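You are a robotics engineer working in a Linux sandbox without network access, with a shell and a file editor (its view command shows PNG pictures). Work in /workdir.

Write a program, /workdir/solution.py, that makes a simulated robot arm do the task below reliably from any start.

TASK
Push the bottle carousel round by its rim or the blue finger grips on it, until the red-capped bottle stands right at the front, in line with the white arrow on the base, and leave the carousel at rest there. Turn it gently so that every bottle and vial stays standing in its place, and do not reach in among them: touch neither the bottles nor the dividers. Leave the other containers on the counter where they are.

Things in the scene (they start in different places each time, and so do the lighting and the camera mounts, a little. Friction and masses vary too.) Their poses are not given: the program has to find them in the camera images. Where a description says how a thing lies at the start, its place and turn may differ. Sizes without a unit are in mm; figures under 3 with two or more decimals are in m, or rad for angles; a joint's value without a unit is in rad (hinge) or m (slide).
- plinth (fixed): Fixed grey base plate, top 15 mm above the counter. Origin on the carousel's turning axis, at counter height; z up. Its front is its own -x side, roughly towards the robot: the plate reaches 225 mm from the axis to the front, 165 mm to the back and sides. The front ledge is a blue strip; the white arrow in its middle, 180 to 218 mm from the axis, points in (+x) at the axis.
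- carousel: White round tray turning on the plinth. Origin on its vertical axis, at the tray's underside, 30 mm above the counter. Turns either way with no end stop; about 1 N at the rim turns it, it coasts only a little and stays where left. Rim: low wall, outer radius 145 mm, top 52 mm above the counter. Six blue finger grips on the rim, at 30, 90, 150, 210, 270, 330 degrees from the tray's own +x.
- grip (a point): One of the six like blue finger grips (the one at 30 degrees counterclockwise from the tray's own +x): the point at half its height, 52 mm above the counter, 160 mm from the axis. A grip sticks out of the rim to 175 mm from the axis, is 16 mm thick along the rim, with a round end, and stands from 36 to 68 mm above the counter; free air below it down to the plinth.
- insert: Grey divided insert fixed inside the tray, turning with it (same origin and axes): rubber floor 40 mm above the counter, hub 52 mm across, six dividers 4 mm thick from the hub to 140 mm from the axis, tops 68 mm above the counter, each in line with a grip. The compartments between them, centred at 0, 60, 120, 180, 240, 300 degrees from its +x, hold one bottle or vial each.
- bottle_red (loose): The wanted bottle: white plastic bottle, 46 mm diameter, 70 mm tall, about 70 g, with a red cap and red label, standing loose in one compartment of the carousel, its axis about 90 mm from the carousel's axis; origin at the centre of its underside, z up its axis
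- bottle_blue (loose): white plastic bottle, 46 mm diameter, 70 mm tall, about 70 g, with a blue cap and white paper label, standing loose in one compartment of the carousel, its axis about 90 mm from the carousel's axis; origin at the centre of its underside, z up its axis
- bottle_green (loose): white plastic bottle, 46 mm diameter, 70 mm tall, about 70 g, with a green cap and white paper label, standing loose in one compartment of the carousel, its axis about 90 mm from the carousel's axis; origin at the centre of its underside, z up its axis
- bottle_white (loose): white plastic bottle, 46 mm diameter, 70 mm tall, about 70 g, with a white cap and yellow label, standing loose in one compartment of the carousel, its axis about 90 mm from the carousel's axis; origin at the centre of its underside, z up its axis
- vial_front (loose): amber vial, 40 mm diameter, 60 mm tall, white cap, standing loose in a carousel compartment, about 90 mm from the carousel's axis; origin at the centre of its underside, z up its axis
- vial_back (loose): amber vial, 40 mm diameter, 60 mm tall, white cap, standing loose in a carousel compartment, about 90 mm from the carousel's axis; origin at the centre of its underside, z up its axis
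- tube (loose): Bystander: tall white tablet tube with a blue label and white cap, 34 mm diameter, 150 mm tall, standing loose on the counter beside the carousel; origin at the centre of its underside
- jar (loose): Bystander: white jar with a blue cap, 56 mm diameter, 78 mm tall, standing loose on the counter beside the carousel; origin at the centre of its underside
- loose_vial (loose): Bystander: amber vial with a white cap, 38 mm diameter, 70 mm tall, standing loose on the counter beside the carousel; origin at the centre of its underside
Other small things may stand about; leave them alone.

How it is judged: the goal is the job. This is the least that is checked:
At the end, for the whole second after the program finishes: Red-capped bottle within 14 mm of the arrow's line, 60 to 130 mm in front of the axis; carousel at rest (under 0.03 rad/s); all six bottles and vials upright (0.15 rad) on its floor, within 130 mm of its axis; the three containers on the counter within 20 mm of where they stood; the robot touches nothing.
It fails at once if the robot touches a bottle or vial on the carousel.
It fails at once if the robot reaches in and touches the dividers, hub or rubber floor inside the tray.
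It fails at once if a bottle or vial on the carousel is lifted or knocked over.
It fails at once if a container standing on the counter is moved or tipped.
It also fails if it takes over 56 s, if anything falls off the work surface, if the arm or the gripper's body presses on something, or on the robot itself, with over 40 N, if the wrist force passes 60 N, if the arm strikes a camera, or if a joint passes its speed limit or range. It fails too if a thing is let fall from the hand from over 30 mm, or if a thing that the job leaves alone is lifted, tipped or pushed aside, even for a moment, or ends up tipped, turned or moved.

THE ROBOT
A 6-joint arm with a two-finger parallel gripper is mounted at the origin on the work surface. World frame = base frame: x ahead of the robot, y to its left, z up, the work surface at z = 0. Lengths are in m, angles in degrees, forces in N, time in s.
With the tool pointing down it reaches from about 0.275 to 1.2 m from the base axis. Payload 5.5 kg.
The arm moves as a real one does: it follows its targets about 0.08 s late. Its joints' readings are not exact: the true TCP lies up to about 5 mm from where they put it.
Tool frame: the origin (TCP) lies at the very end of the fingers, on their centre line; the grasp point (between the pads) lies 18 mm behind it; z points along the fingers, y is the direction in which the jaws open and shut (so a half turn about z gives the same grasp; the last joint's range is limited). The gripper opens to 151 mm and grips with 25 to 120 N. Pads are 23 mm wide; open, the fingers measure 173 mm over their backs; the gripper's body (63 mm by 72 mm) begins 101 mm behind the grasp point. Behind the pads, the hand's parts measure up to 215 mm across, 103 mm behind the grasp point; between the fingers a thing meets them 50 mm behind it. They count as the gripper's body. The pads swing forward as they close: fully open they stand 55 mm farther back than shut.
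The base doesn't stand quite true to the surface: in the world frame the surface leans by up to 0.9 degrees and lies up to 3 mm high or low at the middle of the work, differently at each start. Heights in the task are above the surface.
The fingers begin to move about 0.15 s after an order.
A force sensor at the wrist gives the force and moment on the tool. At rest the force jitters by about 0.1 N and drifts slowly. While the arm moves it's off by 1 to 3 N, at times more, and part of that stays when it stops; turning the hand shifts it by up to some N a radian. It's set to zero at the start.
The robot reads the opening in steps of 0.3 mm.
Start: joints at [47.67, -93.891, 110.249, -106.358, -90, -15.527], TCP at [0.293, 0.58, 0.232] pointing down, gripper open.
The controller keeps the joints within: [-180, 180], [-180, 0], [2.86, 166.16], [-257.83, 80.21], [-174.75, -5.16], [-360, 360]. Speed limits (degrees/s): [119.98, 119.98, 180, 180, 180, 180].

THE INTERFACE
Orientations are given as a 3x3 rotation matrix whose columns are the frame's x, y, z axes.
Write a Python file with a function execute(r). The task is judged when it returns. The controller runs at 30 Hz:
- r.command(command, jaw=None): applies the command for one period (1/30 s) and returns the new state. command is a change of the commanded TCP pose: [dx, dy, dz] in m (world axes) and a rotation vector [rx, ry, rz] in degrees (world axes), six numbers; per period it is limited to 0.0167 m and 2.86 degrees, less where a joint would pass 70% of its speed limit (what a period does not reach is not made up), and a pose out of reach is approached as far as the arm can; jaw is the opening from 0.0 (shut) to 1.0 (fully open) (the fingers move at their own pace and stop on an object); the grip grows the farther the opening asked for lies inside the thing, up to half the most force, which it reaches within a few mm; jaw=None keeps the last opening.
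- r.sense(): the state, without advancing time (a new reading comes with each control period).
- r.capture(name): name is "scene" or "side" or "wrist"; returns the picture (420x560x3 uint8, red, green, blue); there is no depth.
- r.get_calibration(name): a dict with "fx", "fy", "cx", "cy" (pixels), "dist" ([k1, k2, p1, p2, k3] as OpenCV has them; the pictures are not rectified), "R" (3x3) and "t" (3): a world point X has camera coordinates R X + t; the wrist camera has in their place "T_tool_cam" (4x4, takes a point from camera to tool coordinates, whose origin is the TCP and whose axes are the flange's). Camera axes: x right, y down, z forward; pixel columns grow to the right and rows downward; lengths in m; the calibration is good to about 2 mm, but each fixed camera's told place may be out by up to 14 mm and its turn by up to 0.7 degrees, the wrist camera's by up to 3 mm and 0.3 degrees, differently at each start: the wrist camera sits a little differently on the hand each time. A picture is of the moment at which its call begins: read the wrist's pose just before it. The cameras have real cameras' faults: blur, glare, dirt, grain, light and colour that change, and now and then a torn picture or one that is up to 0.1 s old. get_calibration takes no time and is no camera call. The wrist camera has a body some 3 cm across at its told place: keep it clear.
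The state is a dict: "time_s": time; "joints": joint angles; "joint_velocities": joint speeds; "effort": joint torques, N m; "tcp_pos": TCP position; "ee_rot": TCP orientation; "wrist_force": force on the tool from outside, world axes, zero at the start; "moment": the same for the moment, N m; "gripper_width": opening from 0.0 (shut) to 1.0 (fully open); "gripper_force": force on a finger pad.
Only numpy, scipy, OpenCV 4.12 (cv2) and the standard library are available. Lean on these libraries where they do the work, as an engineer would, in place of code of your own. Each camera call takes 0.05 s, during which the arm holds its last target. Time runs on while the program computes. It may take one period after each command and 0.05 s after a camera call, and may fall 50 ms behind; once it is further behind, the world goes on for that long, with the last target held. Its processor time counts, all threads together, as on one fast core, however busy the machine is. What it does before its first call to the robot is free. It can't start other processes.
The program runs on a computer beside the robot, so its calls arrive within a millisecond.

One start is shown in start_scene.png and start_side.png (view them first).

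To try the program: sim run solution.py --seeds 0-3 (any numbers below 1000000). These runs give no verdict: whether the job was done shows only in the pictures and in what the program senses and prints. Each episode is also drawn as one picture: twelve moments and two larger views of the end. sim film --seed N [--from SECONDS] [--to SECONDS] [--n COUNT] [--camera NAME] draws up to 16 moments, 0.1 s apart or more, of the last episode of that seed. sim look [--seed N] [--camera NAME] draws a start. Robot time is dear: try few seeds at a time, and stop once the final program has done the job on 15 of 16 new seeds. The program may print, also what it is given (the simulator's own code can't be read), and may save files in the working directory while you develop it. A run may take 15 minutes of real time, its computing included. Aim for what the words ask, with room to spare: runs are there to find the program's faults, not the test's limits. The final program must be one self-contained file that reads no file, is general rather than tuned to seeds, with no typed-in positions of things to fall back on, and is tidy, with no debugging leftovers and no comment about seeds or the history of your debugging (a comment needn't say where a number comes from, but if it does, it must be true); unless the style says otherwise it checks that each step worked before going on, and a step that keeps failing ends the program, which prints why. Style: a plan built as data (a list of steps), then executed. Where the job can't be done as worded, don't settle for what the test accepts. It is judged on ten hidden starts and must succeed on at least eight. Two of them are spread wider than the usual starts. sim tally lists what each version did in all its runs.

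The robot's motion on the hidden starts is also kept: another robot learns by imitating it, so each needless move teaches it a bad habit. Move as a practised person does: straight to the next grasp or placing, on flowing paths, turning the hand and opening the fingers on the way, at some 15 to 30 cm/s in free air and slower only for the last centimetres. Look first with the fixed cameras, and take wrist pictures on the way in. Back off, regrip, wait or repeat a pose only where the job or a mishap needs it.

View /workdir/start_scene.png

View /workdir/start_side.png

```bash
cd /workdir; ls -la; sim --help; sim run --help; sim look --help; sim film --help; nproc; python3 -c "import cv2,scipy,numpy;print(cv2.__version__,scipy.__version__,numpy.__version__)"
```

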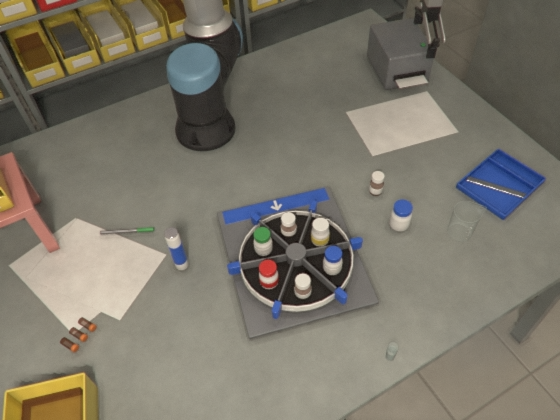

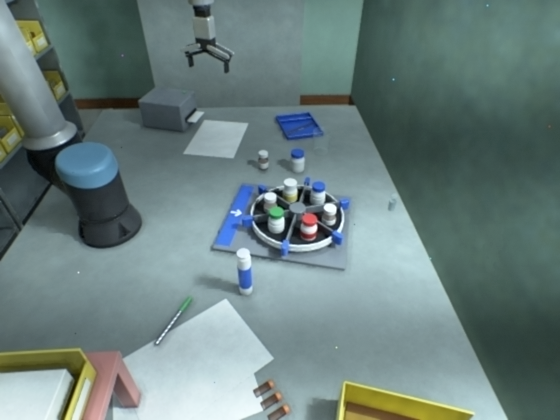

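```text
total 560
drwxr-xr-x  3 agent agent   4096 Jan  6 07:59 .
drwxr-xr-x 23 root  root    4096 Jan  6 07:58 ..
drwxr-xr-x  2 agent agent   4096 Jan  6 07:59 pics
-rw-r--r--  1 agent agent 301995 Jan  1  1970 start_scene.png
-rw-r--r--  1 agent agent 256154 Jan  1  1970 start_side.png
usage: sim [-h] {run,look,film,tally} ...

positional arguments:
  {run,look,film,tally}

options:
  -h, --help            show this help message and exit
usage: sim run [-h] [--seeds SEEDS] [--film] program

positional arguments:
  program

options:
  -h, --help     show this help message and exit
  --seeds SEEDS
  --film
usage: sim look [-h] [--seed SEED] [--camera CAMERA]

options:
  -h, --help       show this help message and exit
  --seed SEED
  --camera CAMERA
usage: sim film [-h] [--seed SEED] [--from START] [--to STOP] [--n N]
                [--camera CAMERA]

options:
  -h, --help       show this help message and exit
  --seed SEED
  --from START
  --to STOP
  --n N
  --camera CAMERA
4
4.12.0 1.16.1 2.3.5
```

```bash
cd /workdir; mkdir -p data; cat > grab.py <<'E'
import numpy as np, pickle, os, glob
def execute(r):
    d={'s':r.sense()}
    for n in ('scene','side','wrist'):
        d[n]=r.capture(n); d[n+'_cal']=r.get_calibration(n)
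    k=len(glob.glob('/workdir/data/g*.pkl'))
    pickle.dump(d,open('/workdir/data/g%d_%d.pkl'%(k,os.getpid()),'wb'))
    np.set_printoptions(precision=4,suppress=True)
    print(k,d['s']); 
    for n in ('scene','side','wrist'): print(n,d[n+'_cal'])
E
sim run grab.py --seeds 0; ls pics data; sim tally
```

```text
seed 0: ran (1.45 s)
  peaks (forces smoothed over 0.04 s; joint_speed as a share of its limit): {'wrist_N': 0.03, 'joint_speed': 0.0}
  printed:
    0 {'time_s': 0.0, 'joints': array([  47.67  ,  -93.8906,  110.2487, -106.3581,  -90.0001,  -15.5273]), 'joint_velocities': array([ 0.0404, -0.0223, -0.0895, -0.0647, -0.0895, -0.0017]), 'effort': array([ -0.0418, -40.992 , -47.1702,  -4.5287,  -0.0074,   0.0015]), 'tcp_pos': array([0.2931, 0.5802, 0.232 ]), 'ee_rot': array([[ 0.4509,  0.8926,  0.    ],
           [ 0.8926, -0.4509, -0.    ],
           [ 0.    ,  0.    , -1.    ]]), 'wrist_force': array([0., 0., 0.]), 'moment': array([-0.    , -0.0005,  0.0003]), 'gripper_force': 0.0, 'gripper_width': 0.9995888594164458}
    scene {'fx': 529.4333333333334, 'fy': 529.4333333333334, 'cx': 294.20000000000005, 'cy': 221.98333333333332, 'dist': array([-0.0024,  0.    ,  0.    ,  0.    ,  0.    ]), 'R': array([[ 0.4817,  0.8763,  0.0128],
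           [ 0.7127, -0.3832, -0.5876],
           [-0.51  ,  0.2921, -0.8091]]), 't': array([-0.2674, -0.318 ,  1.7064])}
    side {'fx': 374.24333333333334, 'fy': 374.24333333333334, 'cx': 279.5, 'cy': 209.5, 'dist': array([-0.05,  0.06,  0.  ,  0.  ,  0.  ]), 'R': array([[ 0.9991, -0.0431,  0.0002],
           [-0.0272, -0.6335, -0.7733],
           [ 0.0334,  0.7725, -0.6341]]), 't': array([-0.529 ,  0.0654,  1.1833])}
    wrist {'fx': 381.00125, 'fy': 380.02125, 'cx': 272.28125, 'cy': 211.915, 'dist': array([-0.0527,  0.0588,  0.0007,  0.0004, -0.0192]), 'T_tool_cam': array([[-0.0006, -0.9411, -0.3381,  0.0918],
           [ 1.    , -0.0008,  0.0004,  0.0128],
           [-0.0007, -0.3381,  0.9411, -0.2223],
           [ 0.    ,  0.    ,  0.    ,  1.    ]])}
1 run
data:
g0_876.pkl

pics:
version 1, grab.py: 1 runs, on seeds 0; peak wrist force 0 N, highest fall 0 mm, largest shift of a thing to be left alone 0 mm
The program as it stands hasn't run.
```

```bash
cd /workdir; sim run grab.py --seeds 1-11 | grep -E "^seed|'t'|scene|side" | head -80; ls pics data; cat > mont.py <<'E'
import pickle,glob,cv2,numpy as np
fs=sorted(glob.glob('data/g*.pkl'),key=lambda f:int(f[6:].split('_')[0]))
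D=[pickle.load(open(f,'rb')) for f in fs]
for n in ('scene','side'):
    ims=[d[n][...,::-1] for d in D]
    cv2.imwrite(f'm_{n}.png',np.vstack([np.hstack(ims[i:i+3]) for i in range(0,12,3)]))
cv2.imwrite('w.png',D[0]['wrist'][...,::-1])
E
python3 mont.py
```

View /workdir/m_scene.png

View /workdir/m_side.png

View /workdir/w.png

```text
seed 1: ran (1.45 s)
    scene {'fx': 529.4333333333334, 'fy': 529.4333333333334, 'cx': 294.20000000000005, 'cy': 221.98333333333332, 'dist': array([-0.0024,  0.    ,  0.    ,  0.    ,  0.    ]), 'R': array([[ 0.5015,  0.8652,  0.0032],
           [-0.5235,  0.3064, -0.795 ]]), 't': array([-0.2874, -0.3213,  1.6818])}
    side {'fx': 374.24333333333334, 'fy': 374.24333333333334, 'cx': 279.5, 'cy': 209.5, 'dist': array([-0.05,  0.06,  0.  ,  0.  ,  0.  ]), 'R': array([[ 0.9969, -0.0691, -0.037 ],
           [ 0.0281,  0.7559, -0.654 ]]), 't': array([-0.5291,  0.0885,  1.1848])}
seed 2: ran (1.45 s)
    scene {'fx': 529.4333333333334, 'fy': 529.4333333333334, 'cx': 294.20000000000005, 'cy': 221.98333333333332, 'dist': array([-0.0024,  0.    ,  0.    ,  0.    ,  0.    ]), 'R': array([[ 0.4775,  0.8786,  0.0033],
           [-0.5119,  0.2813, -0.8117]]), 't': array([-0.2654, -0.3447,  1.692 ])}
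    side {'fx': 374.24333333333334, 'fy': 374.24333333333334, 'cx': 279.5, 'cy': 209.5, 'dist': array([-0.05,  0.06,  0.  ,  0.  ,  0.  ]), 'R': array([[ 0.9982, -0.0577,  0.0173],
           [ 0.0548,  0.7495, -0.6598]]), 't': array([-0.5507,  0.062 ,  1.1798])}
seed 3: ran (1.45 s)
    scene {'fx': 529.4333333333334, 'fy': 529.4333333333334, 'cx': 294.20000000000005, 'cy': 221.98333333333332, 'dist': array([-0.0024,  0.    ,  0.    ,  0.    ,  0.    ]), 'R': array([[ 0.4772,  0.8788,  0.0053],
           [-0.4988,  0.2758, -0.8217]]), 't': array([-0.2557, -0.3612,  1.69  ])}
    side {'fx': 374.24333333333334, 'fy': 374.24333333333334, 'cx': 279.5, 'cy': 209.5, 'dist': array([-0.05,  0.06,  0.  ,  0.  ,  0.  ]), 'R': array([[ 0.9981, -0.0558,  0.0249],
           [ 0.0586,  0.7571, -0.6507]]), 't': array([-0.5252,  0.0574,  1.1475])}
seed 4: ran (1.45 s)
    scene {'fx': 529.4333333333334, 'fy': 529.4333333333334, 'cx': 294.20000000000005, 'cy': 221.98333333333332, 'dist': array([-0.0024,  0.    ,  0.    ,  0.    ,  0.    ]), 'R': array([[ 0.4736,  0.8806, -0.0156],
           [-0.539 ,  0.2758, -0.7959]]), 't': array([-0.2647, -0.2917,  1.7117])}
    side {'fx': 374.24333333333334, 'fy': 374.24333333333334, 'cx': 279.5, 'cy': 209.5, 'dist': array([-0.05,  0.06,  0.  ,  0.  ,  0.  ]), 'R': array([[ 0.9999,  0.0014, -0.0121],
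           [-0.009 ,  0.7602, -0.6496]]), 't': array([-0.5015,  0.0573,  1.2377])}
seed 5: ran (1.45 s)
    scene {'fx': 529.4333333333334, 'fy': 529.4333333333334, 'cx': 294.20000000000005, 'cy': 221.98333333333332, 'dist': array([-0.0024,  0.    ,  0.    ,  0.    ,  0.    ]), 'R': array([[ 0.4753,  0.8796,  0.0182],
           [-0.5106,  0.2926, -0.8085]]), 't': array([-0.2584, -0.3443,  1.6969])}
    side {'fx': 374.24333333333334, 'fy': 374.24333333333334, 'cx': 279.5, 'cy': 209.5, 'dist': array([-0.05,  0.06,  0.  ,  0.  ,  0.  ]), 'R': array([[ 0.9973, -0.0705, -0.0196],
           [ 0.0425,  0.7756, -0.6298]]), 't': array([-0.5147,  0.1054,  1.1859])}
seed 6: ran (1.45 s)
    scene {'fx': 529.4333333333334, 'fy': 529.4333333333334, 'cx': 294.20000000000005, 'cy': 221.98333333333332, 'dist': array([-0.0024,  0.    ,  0.    ,  0.    ,  0.    ]), 'R': array([[ 0.4887,  0.8725,  0.0023],
           [-0.515 ,  0.2906, -0.8065]]), 't': array([-0.2794, -0.3235,  1.7034])}
    side {'fx': 374.24333333333334, 'fy': 374.24333333333334, 'cx': 279.5, 'cy': 209.5, 'dist': array([-0.05,  0.06,  0.  ,  0.  ,  0.  ]), 'R': array([[ 0.9997, -0.0159,  0.0189],
           [ 0.0243,  0.7697, -0.6379]]), 't': array([-0.5258,  0.0702,  1.1943])}
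seed 7: ran (1.45 s)
    scene {'fx': 529.4333333333334, 'fy': 529.4333333333334, 'cx': 294.20000000000005, 'cy': 221.98333333333332, 'dist': array([-0.0024,  0.    ,  0.    ,  0.    ,  0.    ]), 'R': array([[ 0.5164,  0.8563, -0.0028],
           [-0.5062,  0.3026, -0.8076]]), 't': array([-0.2781, -0.3217,  1.6663])}
    side {'fx': 374.24333333333334, 'fy': 374.24333333333334, 'cx': 279.5, 'cy': 209.5, 'dist': array([-0.05,  0.06,  0.  ,  0.  ,  0.  ]), 'R': array([[ 0.9981, -0.0594, -0.017 ],
           [ 0.0348,  0.7676, -0.64  ]]), 't': array([-0.5029,  0.0811,  1.1991])}
seed 8: ran (1.45 s)
    scene {'fx': 529.4333333333334, 'fy': 529.4333333333334, 'cx': 294.20000000000005, 'cy': 221.98333333333332, 'dist': array([-0.0024,  0.    ,  0.    ,  0.    ,  0.    ]), 'R': array([[ 0.4639,  0.8858, -0.0159],
           [-0.541 ,  0.269 , -0.7968]]), 't': array([-0.2422, -0.3362,  1.7024])}
    side {'fx': 374.24333333333334, 'fy': 374.24333333333334, 'cx': 279.5, 'cy': 209.5, 'dist': array([-0.05,  0.06,  0.  ,  0.  ,  0.  ]), 'R': array([[ 0.9993, -0.0358, -0.0098],
           [ 0.0206,  0.7548, -0.6557]]), 't': array([-0.5306,  0.0749,  1.2197])}
seed 9: ran (1.45 s)
    scene {'fx': 529.4333333333334, 'fy': 529.4333333333334, 'cx': 294.20000000000005, 'cy': 221.98333333333332, 'dist': array([-0.0024,  0.    ,  0.    ,  0.    ,  0.    ]), 'R': array([[ 0.4851,  0.8744,  0.0011],
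           [-0.5203,  0.2897, -0.8034]]), 't': array([-0.2893, -0.3195,  1.6815])}
    side {'fx': 374.24333333333334, 'fy': 374.24333333333334, 'cx': 279.5, 'cy': 209.5, 'dist': array([-0.05,  0.06,  0.  ,  0.  ,  0.  ]), 'R': array([[ 0.9998, -0.0207,  0.0041],
           [ 0.0183,  0.756 , -0.6543]]), 't': array([-0.5317,  0.067 ,  1.1878])}
seed 10: ran (1.45 s)
    scene {'fx': 529.4333333333334, 'fy': 529.4333333333334, 'cx': 294.20000000000005, 'cy': 221.98333333333332, 'dist': array([-0.0024,  0.    ,  0.    ,  0.    ,  0.    ]), 'R': array([[ 0.4982,  0.867 ,  0.0078],
           [-0.4998,  0.2945, -0.8145]]), 't': array([-0.3058, -0.3479,  1.6837])}
    side {'fx': 374.24333333333334, 'fy': 374.24333333333334, 'cx': 279.5, 'cy': 209.5, 'dist': array([-0.05,  0.06,  0.  ,  0.  ,  0.  ]), 'R': array([[ 0.9999, -0.0146,  0.0065],
           [ 0.0153,  0.7581, -0.652 ]]), 't': array([-0.5338,  0.0786,  1.2021])}
seed 11: ran (1.45 s)
    scene {'fx': 529.4333333333334, 'fy': 529.4333333333334, 'cx': 294.20000000000005, 'cy': 221.98333333333332, 'dist': array([-0.0024,  0.    ,  0.    ,  0.    ,  0.    ]), 'R': array([[ 0.4569,  0.8895, -0.0055],
           [-0.5149,  0.2595, -0.817 ]]), 't': array([-0.2343, -0.3308,  1.6793])}
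    side {'fx': 374.24333333333334, 'fy': 374.24333333333334, 'cx': 279.5, 'cy': 209.5, 'dist': array([-0.05,  0.06,  0.  ,  0.  ,  0.  ]), 'R': array([[ 0.9999, -0.0098,  0.0042],
           [ 0.0102,  0.7553, -0.6553]]), 't': array([-0.5075,  0.0689,  1.2279])}
data:
g0_876.pkl
g10_2508.pkl
g11_2511.pkl
g1_1057.pkl
g2_1059.pkl
g3_1062.pkl
g4_1063.pkl
g5_1784.pkl
g6_1781.pkl
g7_1787.pkl
g8_1790.pkl
g9_2505.pkl

pics:
```

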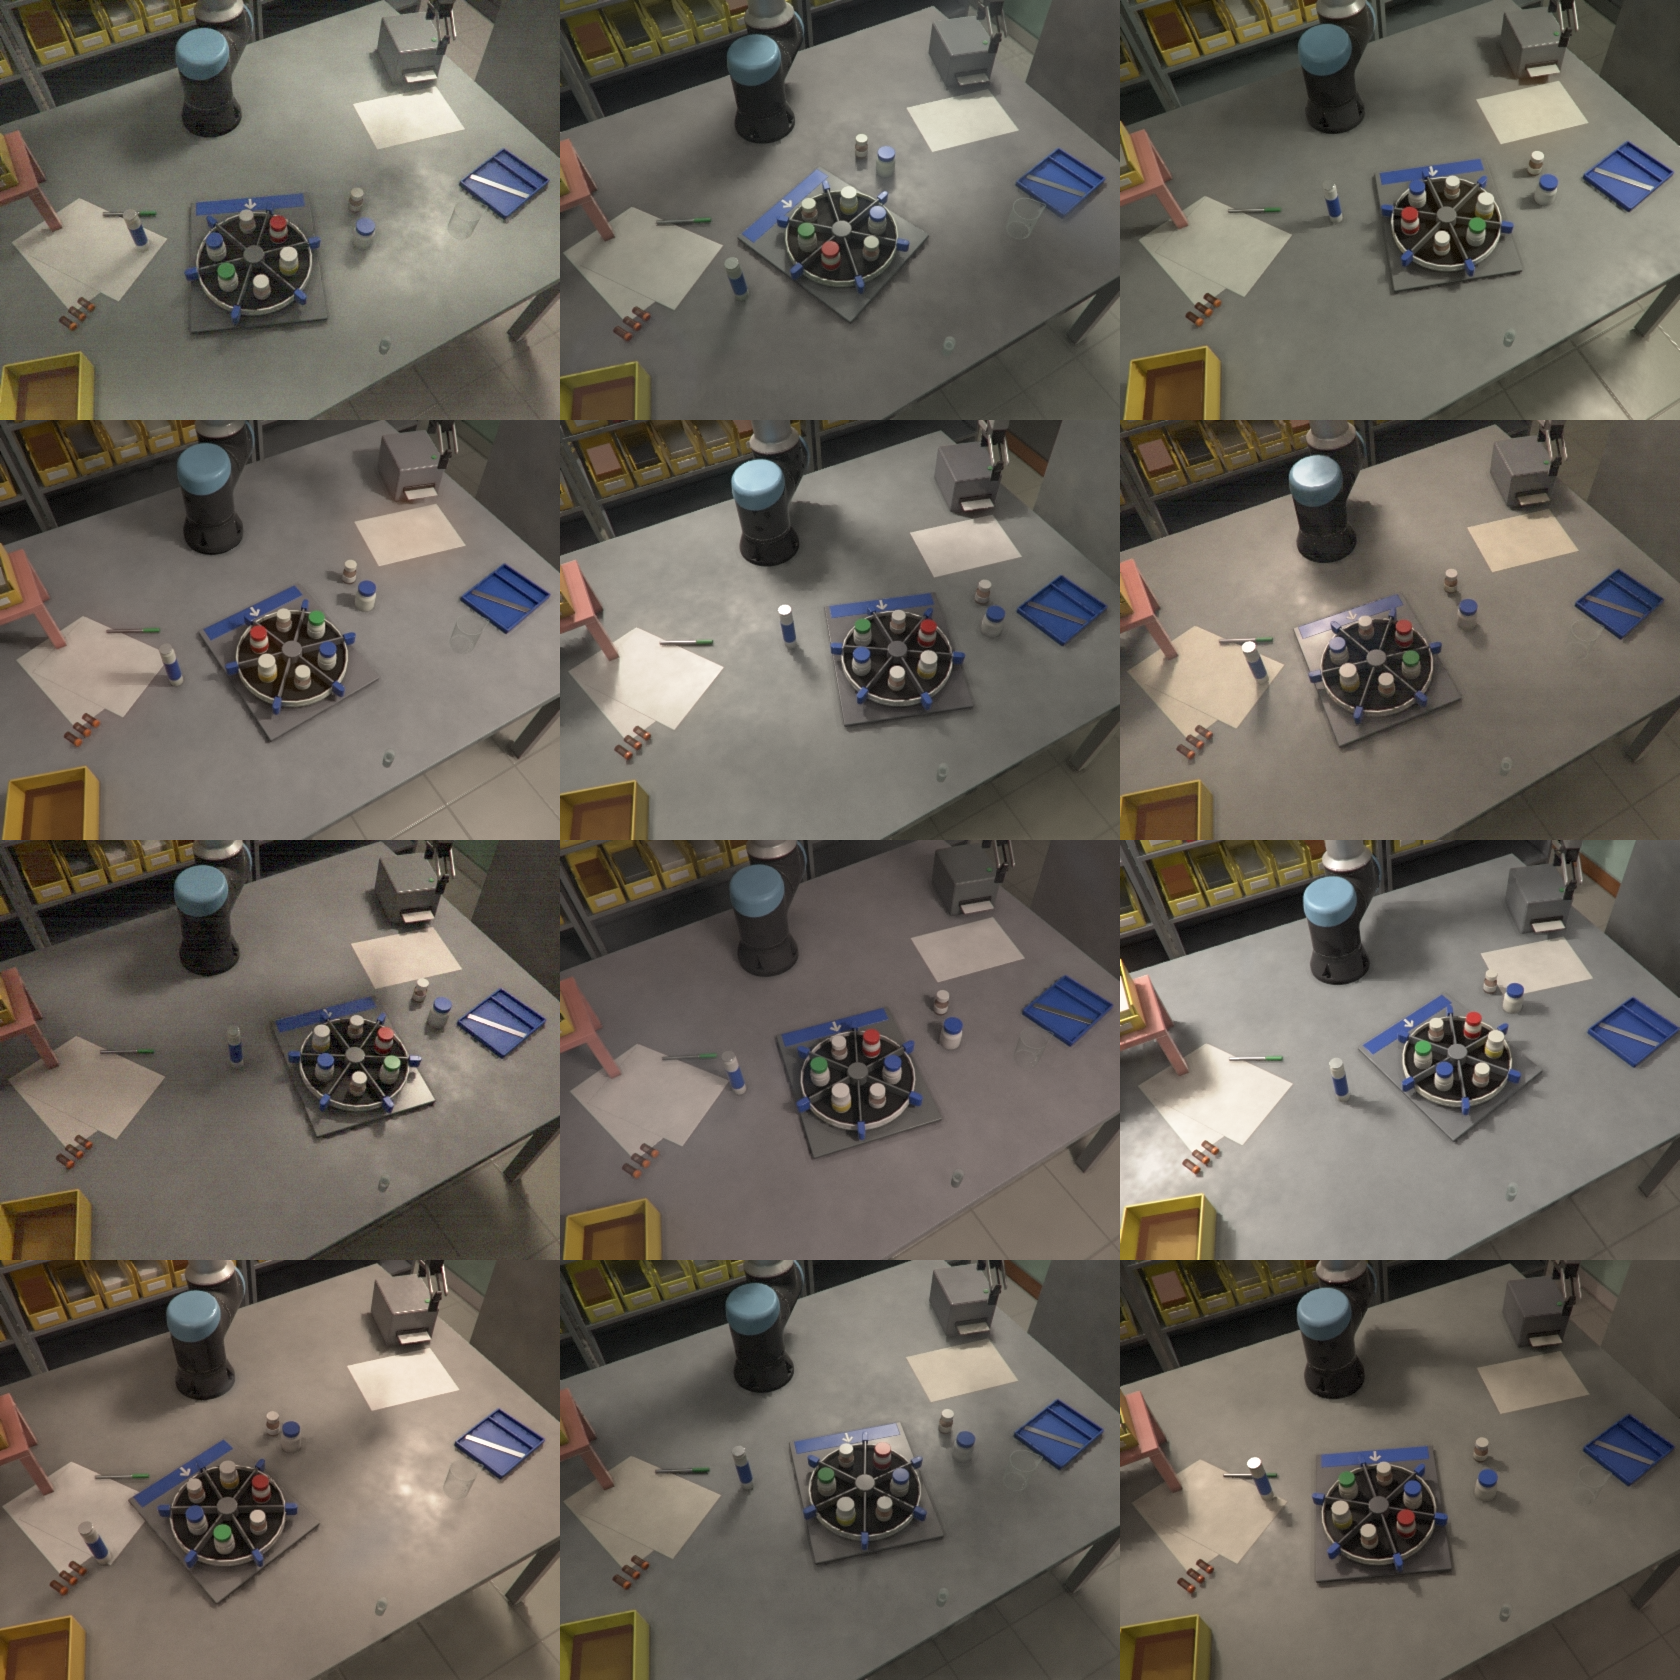

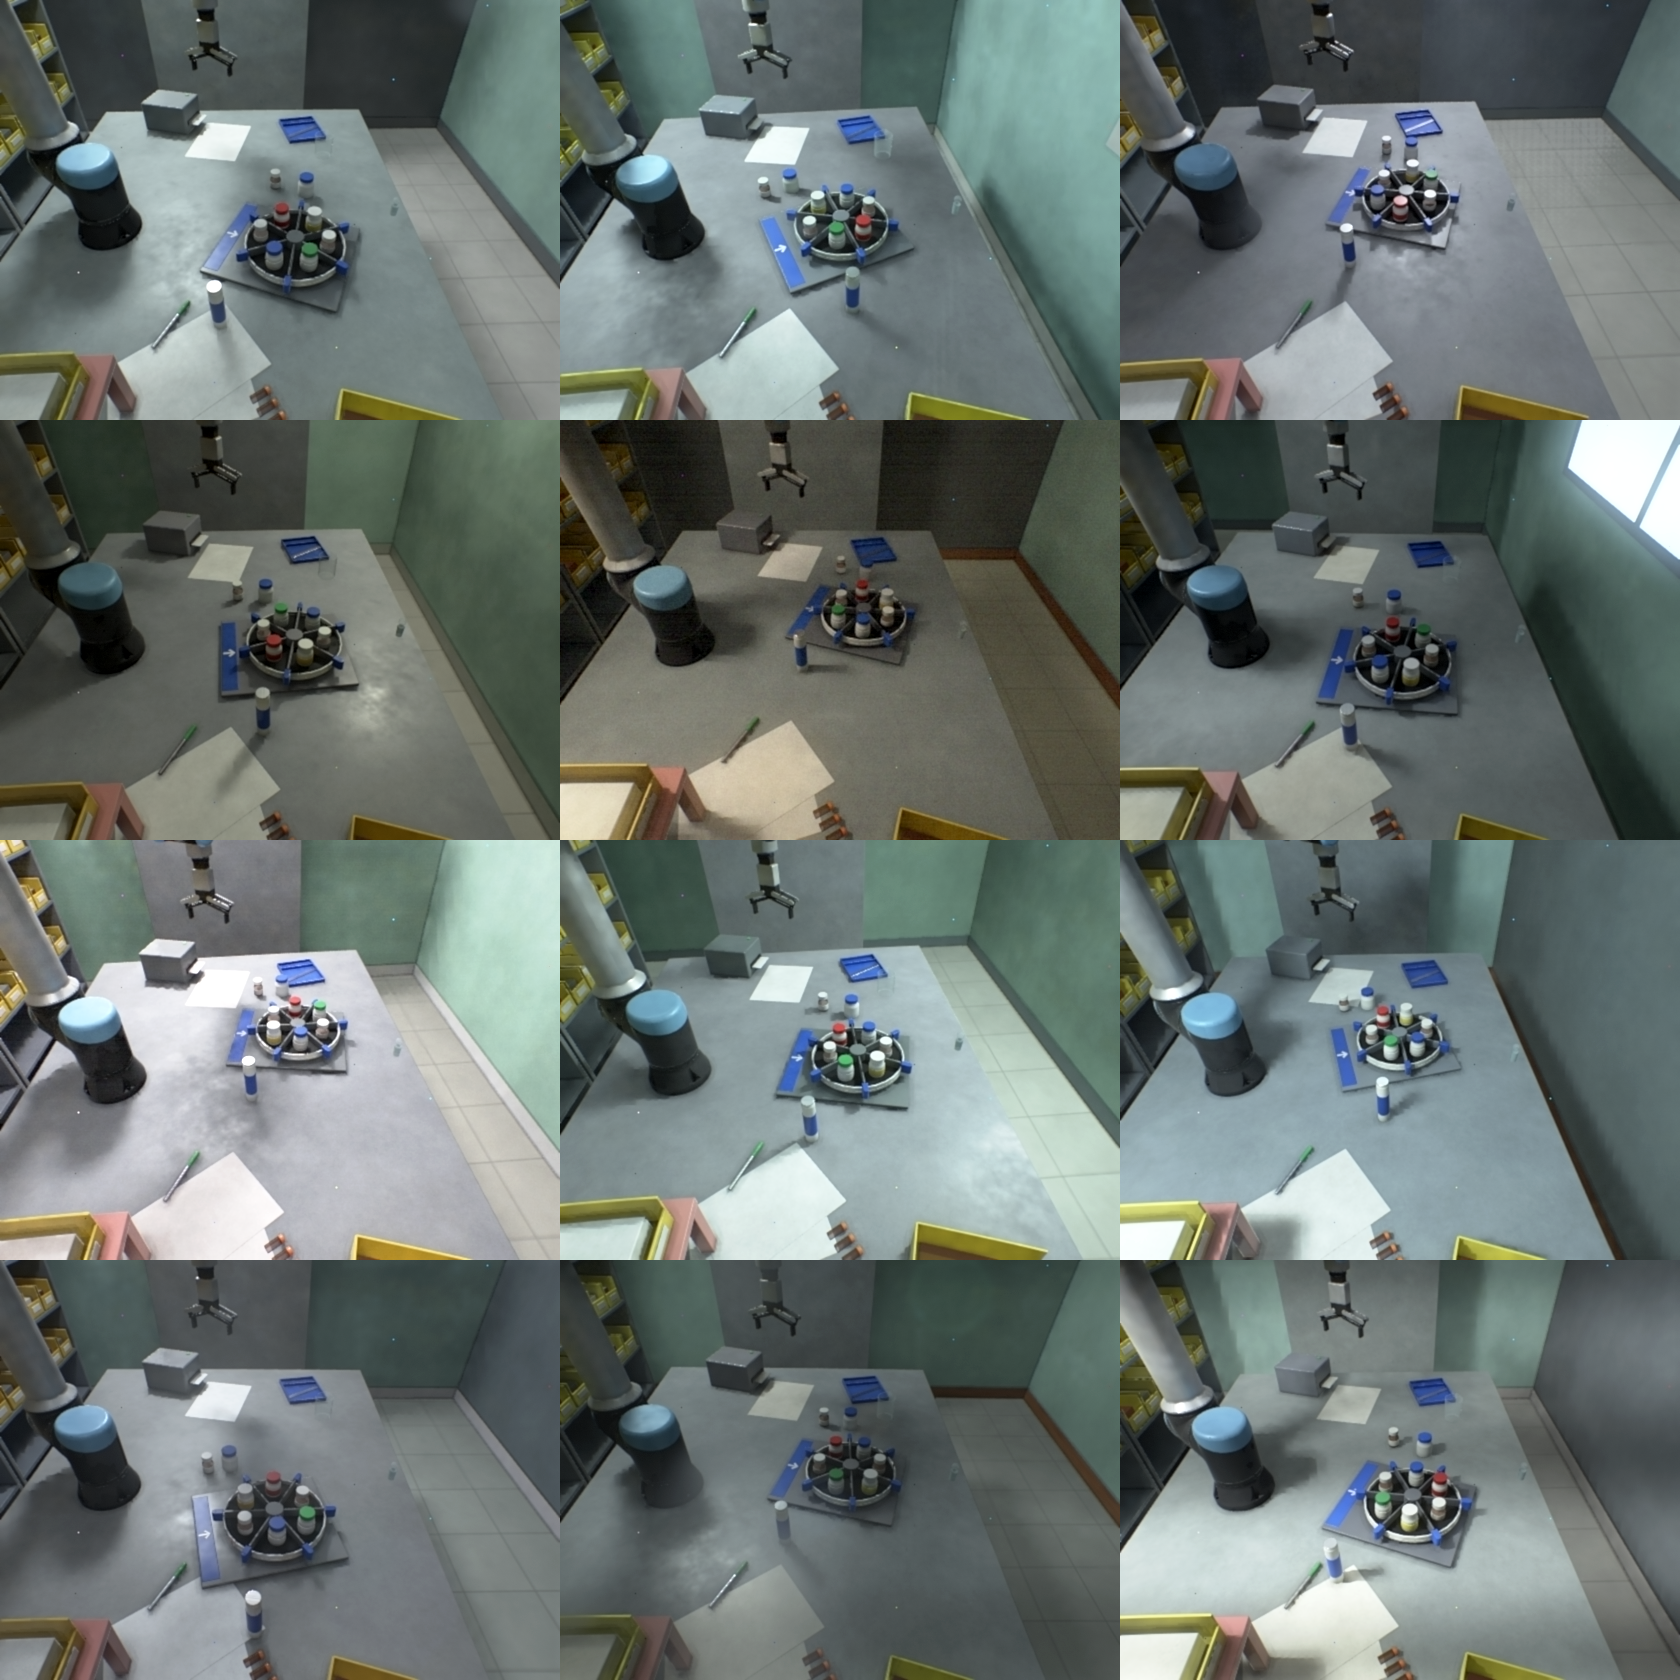

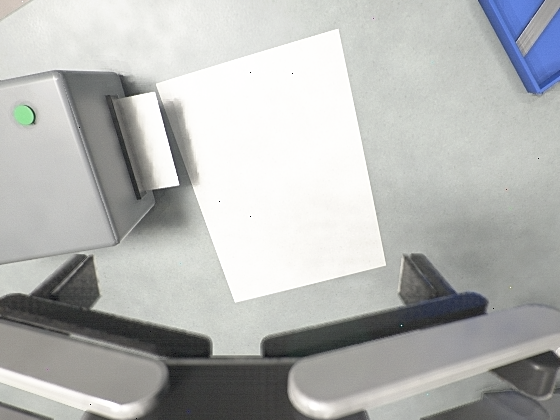

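```bash
cd /workdir; cat > rect.py <<'E'
import pickle,glob,cv2,numpy as np
fs=sorted(glob.glob('data/g*.pkl'),key=lambda f:int(f[6:].split('_')[0]))
D=[pickle.load(open(f,'rb')) for f in fs]
def proj(c,P):
    Q=P@c['R'].T+c['t']; x=Q[...,0]/Q[...,2]; y=Q[...,1]/Q[...,2]; r2=x*x+y*y; k=c['dist']
    f=1+k[0]*r2+k[1]*r2*r2+k[4]*r2**3
    return np.stack([c['fx']*x*f+c['cx'],c['fy']*y*f+c['cy']],-1)
if __name__=='__main__':
  for n in('scene','side'): print(-D[0][n+'_cal']['R'].T@D[0][n+'_cal']['t'])
  ims=[]
  for d in D[:6]:
    for n in('scene','side'):
        X,Y=np.meshgrid(np.arange(.25,.85,.00125),np.arange(.5,-.5,-.00125))
        uv=proj(d[n+'_cal'],np.stack([X,Y,0*X+.052],-1)).astype('f4')
        ims.append(cv2.remap(d[n],uv[...,0],uv[...,1],cv2.INTER_CUBIC)[...,::-1])
  cv2.imwrite('r.png',np.vstack([np.hstack(ims[:4]),np.hstack(ims[8:12])]))
E
python3 rect.py
```

View /workdir/r.png

```text
[ 1.22567495 -0.3860684   1.19708354]
[ 0.49079606 -0.8954487   0.80099085]
```

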